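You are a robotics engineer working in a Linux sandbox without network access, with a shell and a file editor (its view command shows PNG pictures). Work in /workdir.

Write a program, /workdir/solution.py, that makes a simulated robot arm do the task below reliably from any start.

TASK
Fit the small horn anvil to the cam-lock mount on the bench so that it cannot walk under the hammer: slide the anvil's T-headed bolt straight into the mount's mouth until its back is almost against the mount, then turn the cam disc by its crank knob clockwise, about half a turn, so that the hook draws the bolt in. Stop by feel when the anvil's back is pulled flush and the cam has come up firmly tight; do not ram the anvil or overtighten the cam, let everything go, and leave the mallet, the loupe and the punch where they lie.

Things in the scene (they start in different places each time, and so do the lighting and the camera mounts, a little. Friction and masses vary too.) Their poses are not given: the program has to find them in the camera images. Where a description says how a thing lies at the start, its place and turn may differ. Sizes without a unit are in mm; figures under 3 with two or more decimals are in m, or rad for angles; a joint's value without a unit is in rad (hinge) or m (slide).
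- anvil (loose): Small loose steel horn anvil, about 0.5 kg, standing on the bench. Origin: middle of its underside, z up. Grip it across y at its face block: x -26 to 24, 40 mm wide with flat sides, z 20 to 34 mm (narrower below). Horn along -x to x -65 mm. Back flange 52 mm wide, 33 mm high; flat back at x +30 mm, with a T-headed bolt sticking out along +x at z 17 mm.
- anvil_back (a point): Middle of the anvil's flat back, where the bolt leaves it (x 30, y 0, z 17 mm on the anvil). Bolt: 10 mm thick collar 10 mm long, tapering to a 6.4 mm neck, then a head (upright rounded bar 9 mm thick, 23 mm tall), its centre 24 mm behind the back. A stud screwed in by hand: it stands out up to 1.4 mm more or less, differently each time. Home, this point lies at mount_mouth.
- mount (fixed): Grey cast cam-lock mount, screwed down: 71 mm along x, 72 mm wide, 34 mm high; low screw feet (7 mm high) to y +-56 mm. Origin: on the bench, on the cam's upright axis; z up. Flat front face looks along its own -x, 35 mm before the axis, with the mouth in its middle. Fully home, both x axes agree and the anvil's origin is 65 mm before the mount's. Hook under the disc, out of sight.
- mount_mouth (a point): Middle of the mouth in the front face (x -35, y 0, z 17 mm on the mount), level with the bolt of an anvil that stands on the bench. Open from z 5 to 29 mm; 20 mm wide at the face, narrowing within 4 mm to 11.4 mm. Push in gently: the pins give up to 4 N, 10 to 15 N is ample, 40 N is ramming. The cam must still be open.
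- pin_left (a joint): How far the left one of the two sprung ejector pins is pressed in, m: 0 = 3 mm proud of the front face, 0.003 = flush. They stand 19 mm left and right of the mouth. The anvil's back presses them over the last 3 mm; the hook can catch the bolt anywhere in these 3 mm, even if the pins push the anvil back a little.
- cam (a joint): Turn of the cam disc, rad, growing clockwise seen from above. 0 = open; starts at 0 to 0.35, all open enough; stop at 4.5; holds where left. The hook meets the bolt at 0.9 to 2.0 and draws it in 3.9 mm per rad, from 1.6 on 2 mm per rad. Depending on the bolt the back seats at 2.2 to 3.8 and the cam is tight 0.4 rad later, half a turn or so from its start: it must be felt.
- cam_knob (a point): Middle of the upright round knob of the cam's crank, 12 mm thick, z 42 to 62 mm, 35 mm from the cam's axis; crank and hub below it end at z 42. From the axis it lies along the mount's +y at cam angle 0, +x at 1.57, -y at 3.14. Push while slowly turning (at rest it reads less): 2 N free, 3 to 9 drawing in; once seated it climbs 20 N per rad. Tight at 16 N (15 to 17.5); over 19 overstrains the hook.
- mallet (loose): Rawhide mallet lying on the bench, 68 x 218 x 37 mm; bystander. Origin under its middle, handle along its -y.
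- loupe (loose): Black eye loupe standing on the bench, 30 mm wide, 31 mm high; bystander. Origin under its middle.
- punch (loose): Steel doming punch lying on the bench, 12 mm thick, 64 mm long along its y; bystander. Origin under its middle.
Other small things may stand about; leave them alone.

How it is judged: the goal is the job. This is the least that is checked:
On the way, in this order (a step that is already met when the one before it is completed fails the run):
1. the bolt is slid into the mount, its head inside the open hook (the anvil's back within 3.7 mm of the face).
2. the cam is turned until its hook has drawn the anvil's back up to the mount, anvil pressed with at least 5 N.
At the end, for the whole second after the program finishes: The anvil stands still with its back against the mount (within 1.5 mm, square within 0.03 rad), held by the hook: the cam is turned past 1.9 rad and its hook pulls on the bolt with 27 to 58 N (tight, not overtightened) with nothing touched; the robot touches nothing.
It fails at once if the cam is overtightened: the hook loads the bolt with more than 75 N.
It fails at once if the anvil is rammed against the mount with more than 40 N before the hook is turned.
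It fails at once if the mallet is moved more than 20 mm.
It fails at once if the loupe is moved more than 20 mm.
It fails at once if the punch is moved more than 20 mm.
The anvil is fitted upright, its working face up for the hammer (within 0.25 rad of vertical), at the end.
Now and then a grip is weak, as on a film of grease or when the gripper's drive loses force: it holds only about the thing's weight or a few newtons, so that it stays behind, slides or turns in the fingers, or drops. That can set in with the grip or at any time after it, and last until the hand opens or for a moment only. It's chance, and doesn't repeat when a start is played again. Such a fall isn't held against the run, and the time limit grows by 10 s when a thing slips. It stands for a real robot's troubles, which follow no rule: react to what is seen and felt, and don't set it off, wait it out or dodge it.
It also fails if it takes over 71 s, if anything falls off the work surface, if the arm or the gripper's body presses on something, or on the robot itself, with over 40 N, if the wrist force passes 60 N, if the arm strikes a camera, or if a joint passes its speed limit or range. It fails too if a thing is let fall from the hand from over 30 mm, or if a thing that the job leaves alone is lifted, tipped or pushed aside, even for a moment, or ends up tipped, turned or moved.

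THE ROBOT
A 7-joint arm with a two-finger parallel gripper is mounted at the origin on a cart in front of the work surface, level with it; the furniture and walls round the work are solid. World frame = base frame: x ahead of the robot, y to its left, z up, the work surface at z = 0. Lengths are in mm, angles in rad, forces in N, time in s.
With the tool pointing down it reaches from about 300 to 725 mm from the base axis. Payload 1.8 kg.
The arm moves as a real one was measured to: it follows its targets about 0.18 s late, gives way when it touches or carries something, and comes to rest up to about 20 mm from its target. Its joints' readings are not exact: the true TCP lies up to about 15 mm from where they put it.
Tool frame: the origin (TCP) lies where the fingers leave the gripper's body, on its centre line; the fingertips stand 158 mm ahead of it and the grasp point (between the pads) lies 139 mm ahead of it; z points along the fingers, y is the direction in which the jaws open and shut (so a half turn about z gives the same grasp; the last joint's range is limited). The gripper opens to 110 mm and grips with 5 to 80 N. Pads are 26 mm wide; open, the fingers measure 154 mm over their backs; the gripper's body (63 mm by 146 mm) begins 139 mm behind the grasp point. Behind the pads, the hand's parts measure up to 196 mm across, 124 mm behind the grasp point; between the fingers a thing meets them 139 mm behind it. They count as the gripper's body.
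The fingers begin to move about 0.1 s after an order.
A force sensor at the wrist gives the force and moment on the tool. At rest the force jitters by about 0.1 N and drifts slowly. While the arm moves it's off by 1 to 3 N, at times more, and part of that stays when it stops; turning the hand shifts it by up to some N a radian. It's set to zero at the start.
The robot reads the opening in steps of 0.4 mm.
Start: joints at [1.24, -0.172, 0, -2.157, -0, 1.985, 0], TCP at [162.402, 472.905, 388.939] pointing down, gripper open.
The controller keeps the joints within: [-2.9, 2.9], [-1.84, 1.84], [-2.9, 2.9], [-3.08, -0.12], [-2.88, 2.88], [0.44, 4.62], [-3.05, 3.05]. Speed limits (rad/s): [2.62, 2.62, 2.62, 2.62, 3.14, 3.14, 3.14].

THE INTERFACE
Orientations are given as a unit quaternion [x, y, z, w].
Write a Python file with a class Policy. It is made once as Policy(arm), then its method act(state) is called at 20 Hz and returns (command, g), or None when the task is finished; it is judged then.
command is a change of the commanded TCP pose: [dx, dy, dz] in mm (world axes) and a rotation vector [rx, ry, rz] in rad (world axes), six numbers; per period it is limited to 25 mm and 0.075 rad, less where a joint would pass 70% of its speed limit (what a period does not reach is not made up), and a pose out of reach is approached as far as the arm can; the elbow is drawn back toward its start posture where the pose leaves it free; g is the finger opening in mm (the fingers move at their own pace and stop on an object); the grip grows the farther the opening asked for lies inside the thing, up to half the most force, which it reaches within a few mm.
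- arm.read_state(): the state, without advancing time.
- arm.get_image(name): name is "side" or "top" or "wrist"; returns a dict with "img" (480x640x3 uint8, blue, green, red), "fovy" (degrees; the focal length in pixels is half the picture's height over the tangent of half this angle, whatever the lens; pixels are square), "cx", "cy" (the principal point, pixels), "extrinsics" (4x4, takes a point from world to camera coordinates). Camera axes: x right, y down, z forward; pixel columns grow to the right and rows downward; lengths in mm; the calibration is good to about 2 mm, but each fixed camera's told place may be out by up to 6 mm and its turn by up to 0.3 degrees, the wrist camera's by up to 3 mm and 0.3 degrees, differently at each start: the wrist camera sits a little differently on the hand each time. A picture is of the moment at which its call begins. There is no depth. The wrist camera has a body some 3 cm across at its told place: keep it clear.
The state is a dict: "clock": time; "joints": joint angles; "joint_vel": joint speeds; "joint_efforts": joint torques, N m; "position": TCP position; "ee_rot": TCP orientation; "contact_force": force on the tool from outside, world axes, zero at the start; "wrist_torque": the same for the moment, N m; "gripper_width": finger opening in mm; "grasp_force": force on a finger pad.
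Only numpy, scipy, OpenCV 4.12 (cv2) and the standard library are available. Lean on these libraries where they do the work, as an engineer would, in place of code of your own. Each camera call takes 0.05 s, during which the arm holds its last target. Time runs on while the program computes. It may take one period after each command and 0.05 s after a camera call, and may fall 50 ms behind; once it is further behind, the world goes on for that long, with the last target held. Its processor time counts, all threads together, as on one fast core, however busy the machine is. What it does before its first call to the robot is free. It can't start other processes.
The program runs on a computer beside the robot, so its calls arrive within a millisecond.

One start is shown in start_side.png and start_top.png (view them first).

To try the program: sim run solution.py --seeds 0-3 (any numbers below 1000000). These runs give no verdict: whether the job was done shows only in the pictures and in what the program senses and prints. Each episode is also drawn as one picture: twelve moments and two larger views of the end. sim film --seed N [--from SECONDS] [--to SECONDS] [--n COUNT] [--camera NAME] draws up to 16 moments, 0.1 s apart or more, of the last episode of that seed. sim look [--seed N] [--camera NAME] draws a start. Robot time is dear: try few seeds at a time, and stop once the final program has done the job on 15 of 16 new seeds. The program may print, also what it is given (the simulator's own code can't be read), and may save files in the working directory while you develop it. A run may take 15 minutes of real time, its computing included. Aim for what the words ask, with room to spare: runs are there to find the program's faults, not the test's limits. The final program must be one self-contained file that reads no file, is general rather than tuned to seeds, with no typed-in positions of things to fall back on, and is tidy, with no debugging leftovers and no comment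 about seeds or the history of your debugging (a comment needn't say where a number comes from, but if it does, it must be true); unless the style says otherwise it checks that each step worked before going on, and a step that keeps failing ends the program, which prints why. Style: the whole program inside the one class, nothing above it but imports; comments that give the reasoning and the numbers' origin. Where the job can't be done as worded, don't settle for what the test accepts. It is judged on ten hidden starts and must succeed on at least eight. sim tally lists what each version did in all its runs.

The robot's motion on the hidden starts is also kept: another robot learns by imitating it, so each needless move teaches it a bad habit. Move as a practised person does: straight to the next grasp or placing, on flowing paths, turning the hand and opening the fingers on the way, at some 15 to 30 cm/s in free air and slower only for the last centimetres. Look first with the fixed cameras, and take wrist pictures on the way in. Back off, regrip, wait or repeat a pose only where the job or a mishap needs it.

View /workdir/start_side.png

View /workdir/start_top.png

```bash
cd /workdir; ls -la; sim --help; sim run --help; sim look --help; sim film --help; nproc; python3 -V
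```

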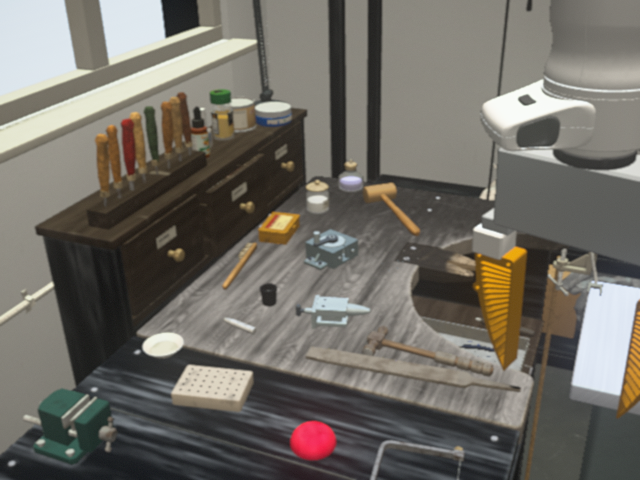

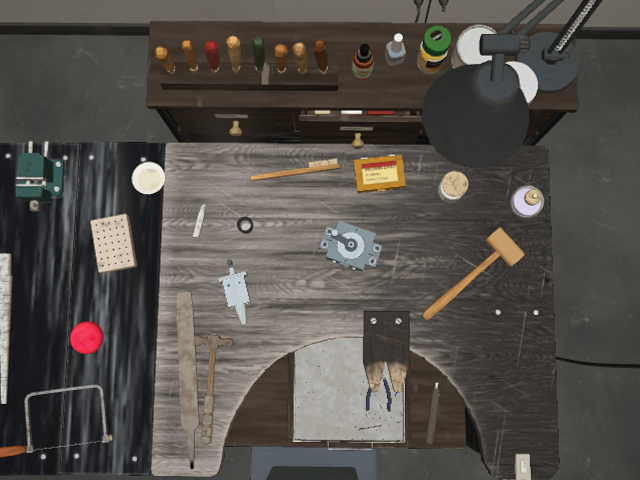

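```text
total 836
drwxr-xr-x  3 agent agent   4096 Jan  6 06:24 .
drwxr-xr-x 23 root  root    4096 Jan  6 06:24 ..
drwxr-xr-x  2 agent agent   4096 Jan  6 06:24 pics
-rw-r--r--  1 agent agent 421719 Jan  1  1970 start_side.png
-rw-r--r--  1 agent agent 420981 Jan  1  1970 start_top.png
usage: sim [-h] {run,look,film,tally} ...

positional arguments:
  {run,look,film,tally}

options:
  -h, --help            show this help message and exit
usage: sim run [-h] [--seeds SEEDS] [--film] program

positional arguments:
  program

options:
  -h, --help     show this help message and exit
  --seeds SEEDS
  --film
usage: sim look [-h] [--seed SEED] [--camera CAMERA]

options:
  -h, --help       show this help message and exit
  --seed SEED
  --camera CAMERA
usage: sim film [-h] [--seed SEED] [--from START] [--to STOP] [--n N]
                [--camera CAMERA]

options:
  -h, --help       show this help message and exit
  --seed SEED
  --from START
  --to STOP
  --n N
  --camera CAMERA
4
Python 3.13.15
```

```bash
cd /workdir; for s in 0 1 2 3 4 5; do sim look --seed $s --camera top; done; sim look --seed 0 --camera wrist; ls pics; python3 -c "import cv2,scipy,numpy;print(cv2.__version__,scipy.__version__,numpy.__version__)"; pip list 2>/dev/null
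```

```text
picture: /workdir/pics/look_1.png
picture: /workdir/pics/look_2.png
picture: /workdir/pics/look_3.png
picture: /workdir/pics/look_4.png
picture: /workdir/pics/look_5.png
picture: /workdir/pics/look_6.png
picture: /workdir/pics/look_7.png
look_1.png
look_2.png
look_3.png
look_4.png
look_5.png
look_6.png
look_7.png
4.12.0 1.16.1 2.3.5
```

```bash
cd /workdir; python3 -c "
import cv2,numpy as np
im=[cv2.imread(f'pics/look_{i}.png') for i in range(1,8)]
print([i.shape for i in im])
cv2.imwrite('m.png',np.vstack([np.hstack(im[0:3]),np.hstack(im[3:6])]))
"
```

View /workdir/m.png

View /workdir/pics/look_7.png

```text
[(480, 640, 3), (480, 640, 3), (480, 640, 3), (480, 640, 3), (480, 640, 3), (480, 640, 3), (480, 640, 3)]
```

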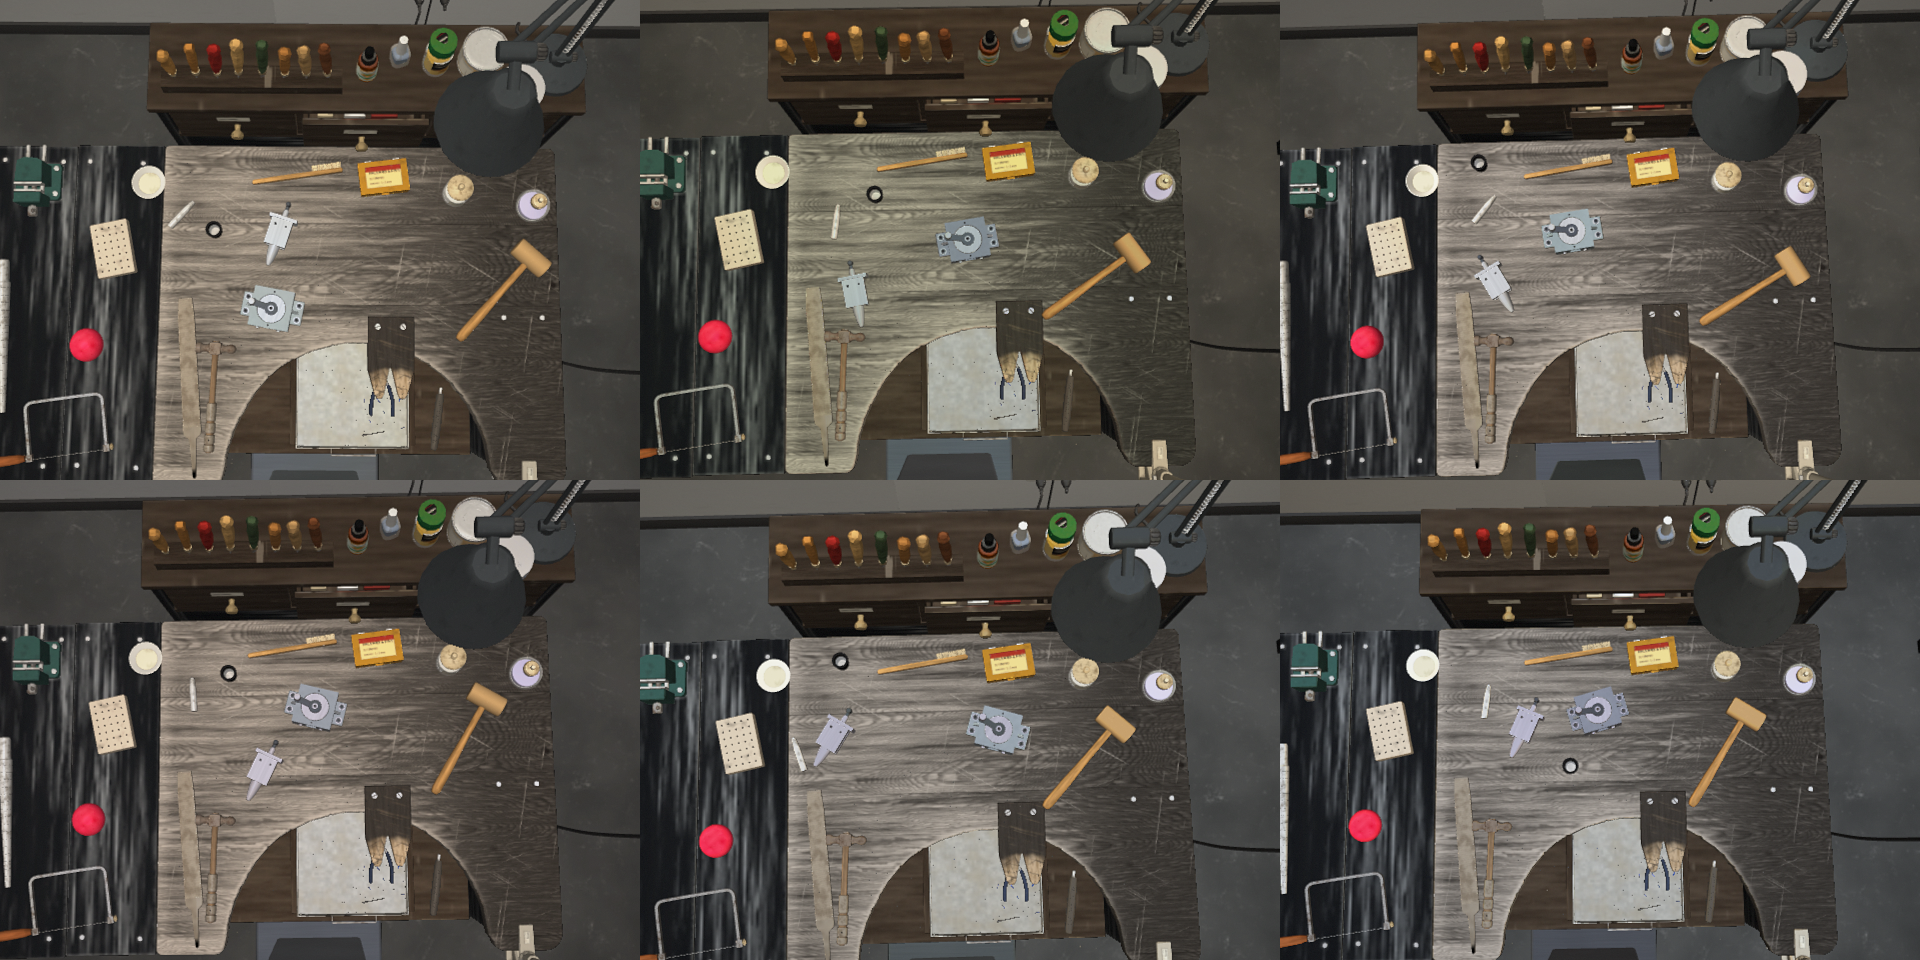

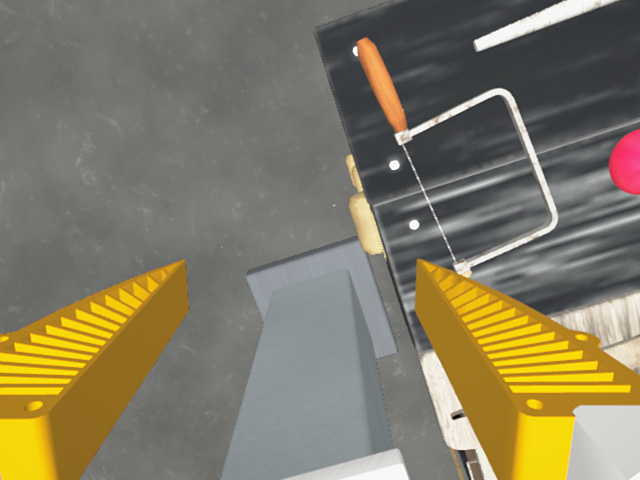

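```bash
cd /workdir; mkdir -p dev data; cat > dev/probe0.py <<'E'
import numpy as np, cv2, pickle, time
class Policy:
    def __init__(s, arm):
        s.arm=arm
    def act(s, st):
        np.set_printoptions(precision=4,suppress=True)
        print(st)
        d={n:s.arm.get_image(n) for n in ('top','side','wrist')}
        for n in d: print(n,{k:v for k,v in d[n].items() if k!='img'}, np.linalg.inv(d[n]['extrinsics']))
        pickle.dump((st,d),open('data/p0_%d.pkl'%(time.time()*1000),'wb'))
        return None
E
sim run dev/probe0.py --seeds 0-1; ls data pics
```

```text
seed 0: ran (1.45 s)
  peaks (forces smoothed over 0.04 s; joint_speed as a share of its limit): {'wrist_N': 0.05, 'joint_speed': 0.0}
  printed:
    {'clock': 0.0, 'joints': array([ 1.24  , -0.1623,  0.    , -2.1564,  0.    ,  1.9854,  0.    ]), 'joint_vel': array([-0.002 , -0.0005, -0.0019, -0.0002,  0.0008,  0.0025,  0.0006]), 'joint_efforts': array([ -0.0135, -28.6789,  -0.1821,  25.9067,   0.7494,   2.8265,
            -0.0312]), 'position': array([162.619 , 473.5394, 384.3967]), 'ee_rot': array([ 0.8139,  0.581 , -0.0035,  0.0025]), 'contact_force': array([0., 0., 0.]), 'wrist_torque': array([-0.0044, -0.0028, -0.0066]), 'grasp_force': 0.0, 'gripper_width': 110.376}
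    top {'fovy': 35.75489189147789, 'cx': 323.24534823955975, 'cy': 244.27366419234812, 'extrinsics': array([[   0.0026,   -1.    ,    0.0021,  -22.0388],
           [  -0.9895,   -0.0029,   -0.1444,  629.1922],
           [   0.1444,   -0.0017,   -0.9895, 1286.0219],
           [   0.    ,    0.    ,    0.    ,    1.    ]])} [[   0.0026   -0.9895    0.1444  437.0098]
     [  -1.       -0.0029   -0.0017  -18.0642]
     [   0.0021   -0.1444   -0.9895 1363.4211]
     [   0.        0.        0.        1.    ]]
    side {'fovy': 36.64286092194964, 'cx': 323.95936227044916, 'cy': 240.60526944420585, 'extrinsics': array([[  -0.9125,   -0.4088,   -0.0137,  535.1072],
           [  -0.1637,    0.3956,   -0.9037,  173.3849],
           [   0.3748,   -0.8225,   -0.4279, 1092.108 ],
           [   0.    ,    0.    ,    0.    ,    1.    ]])} [[  -0.9125   -0.1637    0.3748  107.3294]
     [  -0.4088    0.3956   -0.8225 1048.3646]
     [  -0.0137   -0.9037   -0.4279  631.2795]
     [   0.        0.        0.        1.    ]]
    wrist {'fovy': 52.903064548997506, 'cx': 319.9557440441924, 'cy': 230.18410598274647, 'extrinsics': array([[  0.9457,  -0.3251,   0.0006,  -9.3609],
           [ -0.3151,  -0.9162,   0.2474, 452.1004],
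           [ -0.0799,  -0.2342,  -0.9689, 578.5113],
           [  0.    ,   0.    ,   0.    ,   1.    ]])} [[  0.9457  -0.3151  -0.0799 197.5356]
     [ -0.3251  -0.9162  -0.2342 546.657 ]
     [  0.0006   0.2474  -0.9689 448.6687]
     [  0.       0.       0.       1.    ]]
seed 1: ran (1.45 s)
  peaks (forces smoothed over 0.04 s; joint_speed as a share of its limit): {'wrist_N': 0.05, 'joint_speed': 0.0}
  printed:
    {'clock': 0.0, 'joints': array([ 1.24  , -0.1623,  0.    , -2.1564,  0.    ,  1.9855, -0.    ]), 'joint_vel': array([-0.0017,  0.0002,  0.002 ,  0.0015,  0.0011,  0.001 ,  0.0011]), 'joint_efforts': array([ -0.0112, -28.6618,  -0.1738,  25.9271,   0.7646,   2.8331,
            -0.0314]), 'position': array([162.6197, 473.5401, 384.3945]), 'ee_rot': array([ 0.8139,  0.581 , -0.0035,  0.0025]), 'contact_force': array([0., 0., 0.]), 'wrist_torque': array([ 0.0065, -0.015 ,  0.0044]), 'grasp_force': 0.0, 'gripper_width': 110.376}
    top {'fovy': 35.75489189147789, 'cx': 323.24534823955975, 'cy': 244.27366419234812, 'extrinsics': array([[  -0.0192,   -0.9998,    0.0043,  -26.2505],
           [  -0.9926,    0.0185,   -0.1201,  597.2603],
           [   0.12  ,   -0.0066,   -0.9928, 1296.4994],
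           [   0.    ,    0.    ,    0.    ,    1.    ]])} [[  -0.0192   -0.9926    0.12    436.786 ]
     [  -0.9998    0.0185   -0.0066  -28.7548]
     [   0.0043   -0.1201   -0.9928 1358.9373]
     [   0.        0.        0.        1.    ]]
    side {'fovy': 36.64286092194964, 'cx': 323.95936227044916, 'cy': 240.60526944420585, 'extrinsics': array([[  -0.9195,   -0.3929,   -0.007 ,  533.3477],
           [  -0.1695,    0.4128,   -0.8949,  172.0156],
           [   0.3545,   -0.8217,   -0.4462, 1113.3104],
           [   0.    ,    0.    ,    0.    ,    1.    ]])} [[  -0.9195   -0.1695    0.3545  124.9117]
     [  -0.3929    0.4128   -0.8217 1053.3562]
     [  -0.007    -0.8949   -0.4462  654.4821]
     [   0.        0.        0.        1.    ]]
    wrist {'fovy': 52.903064548997506, 'cx': 319.9557440441924, 'cy': 230.18410598274647, 'extrinsics': array([[  0.9457,  -0.3251,   0.0006,  -9.3653],
           [ -0.3151,  -0.9162,   0.2474, 452.0996],
           [ -0.0799,  -0.2342,  -0.9689, 578.5127],
           [  0.    ,   0.    ,   0.    ,   1.    ]])} [[  0.9457  -0.3151  -0.0799 197.5396]
     [ -0.3251  -0.9162  -0.2342 546.6551]
     [  0.0006   0.2474  -0.9689 448.6703]
     [  0.       0.       0.       1.    ]]
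2 run
data:
p0_1799216728073.pkl
p0_1799216728299.pkl

pics:
look_1.png
look_2.png
look_3.png
look_4.png
look_5.png
look_6.png
look_7.png
```

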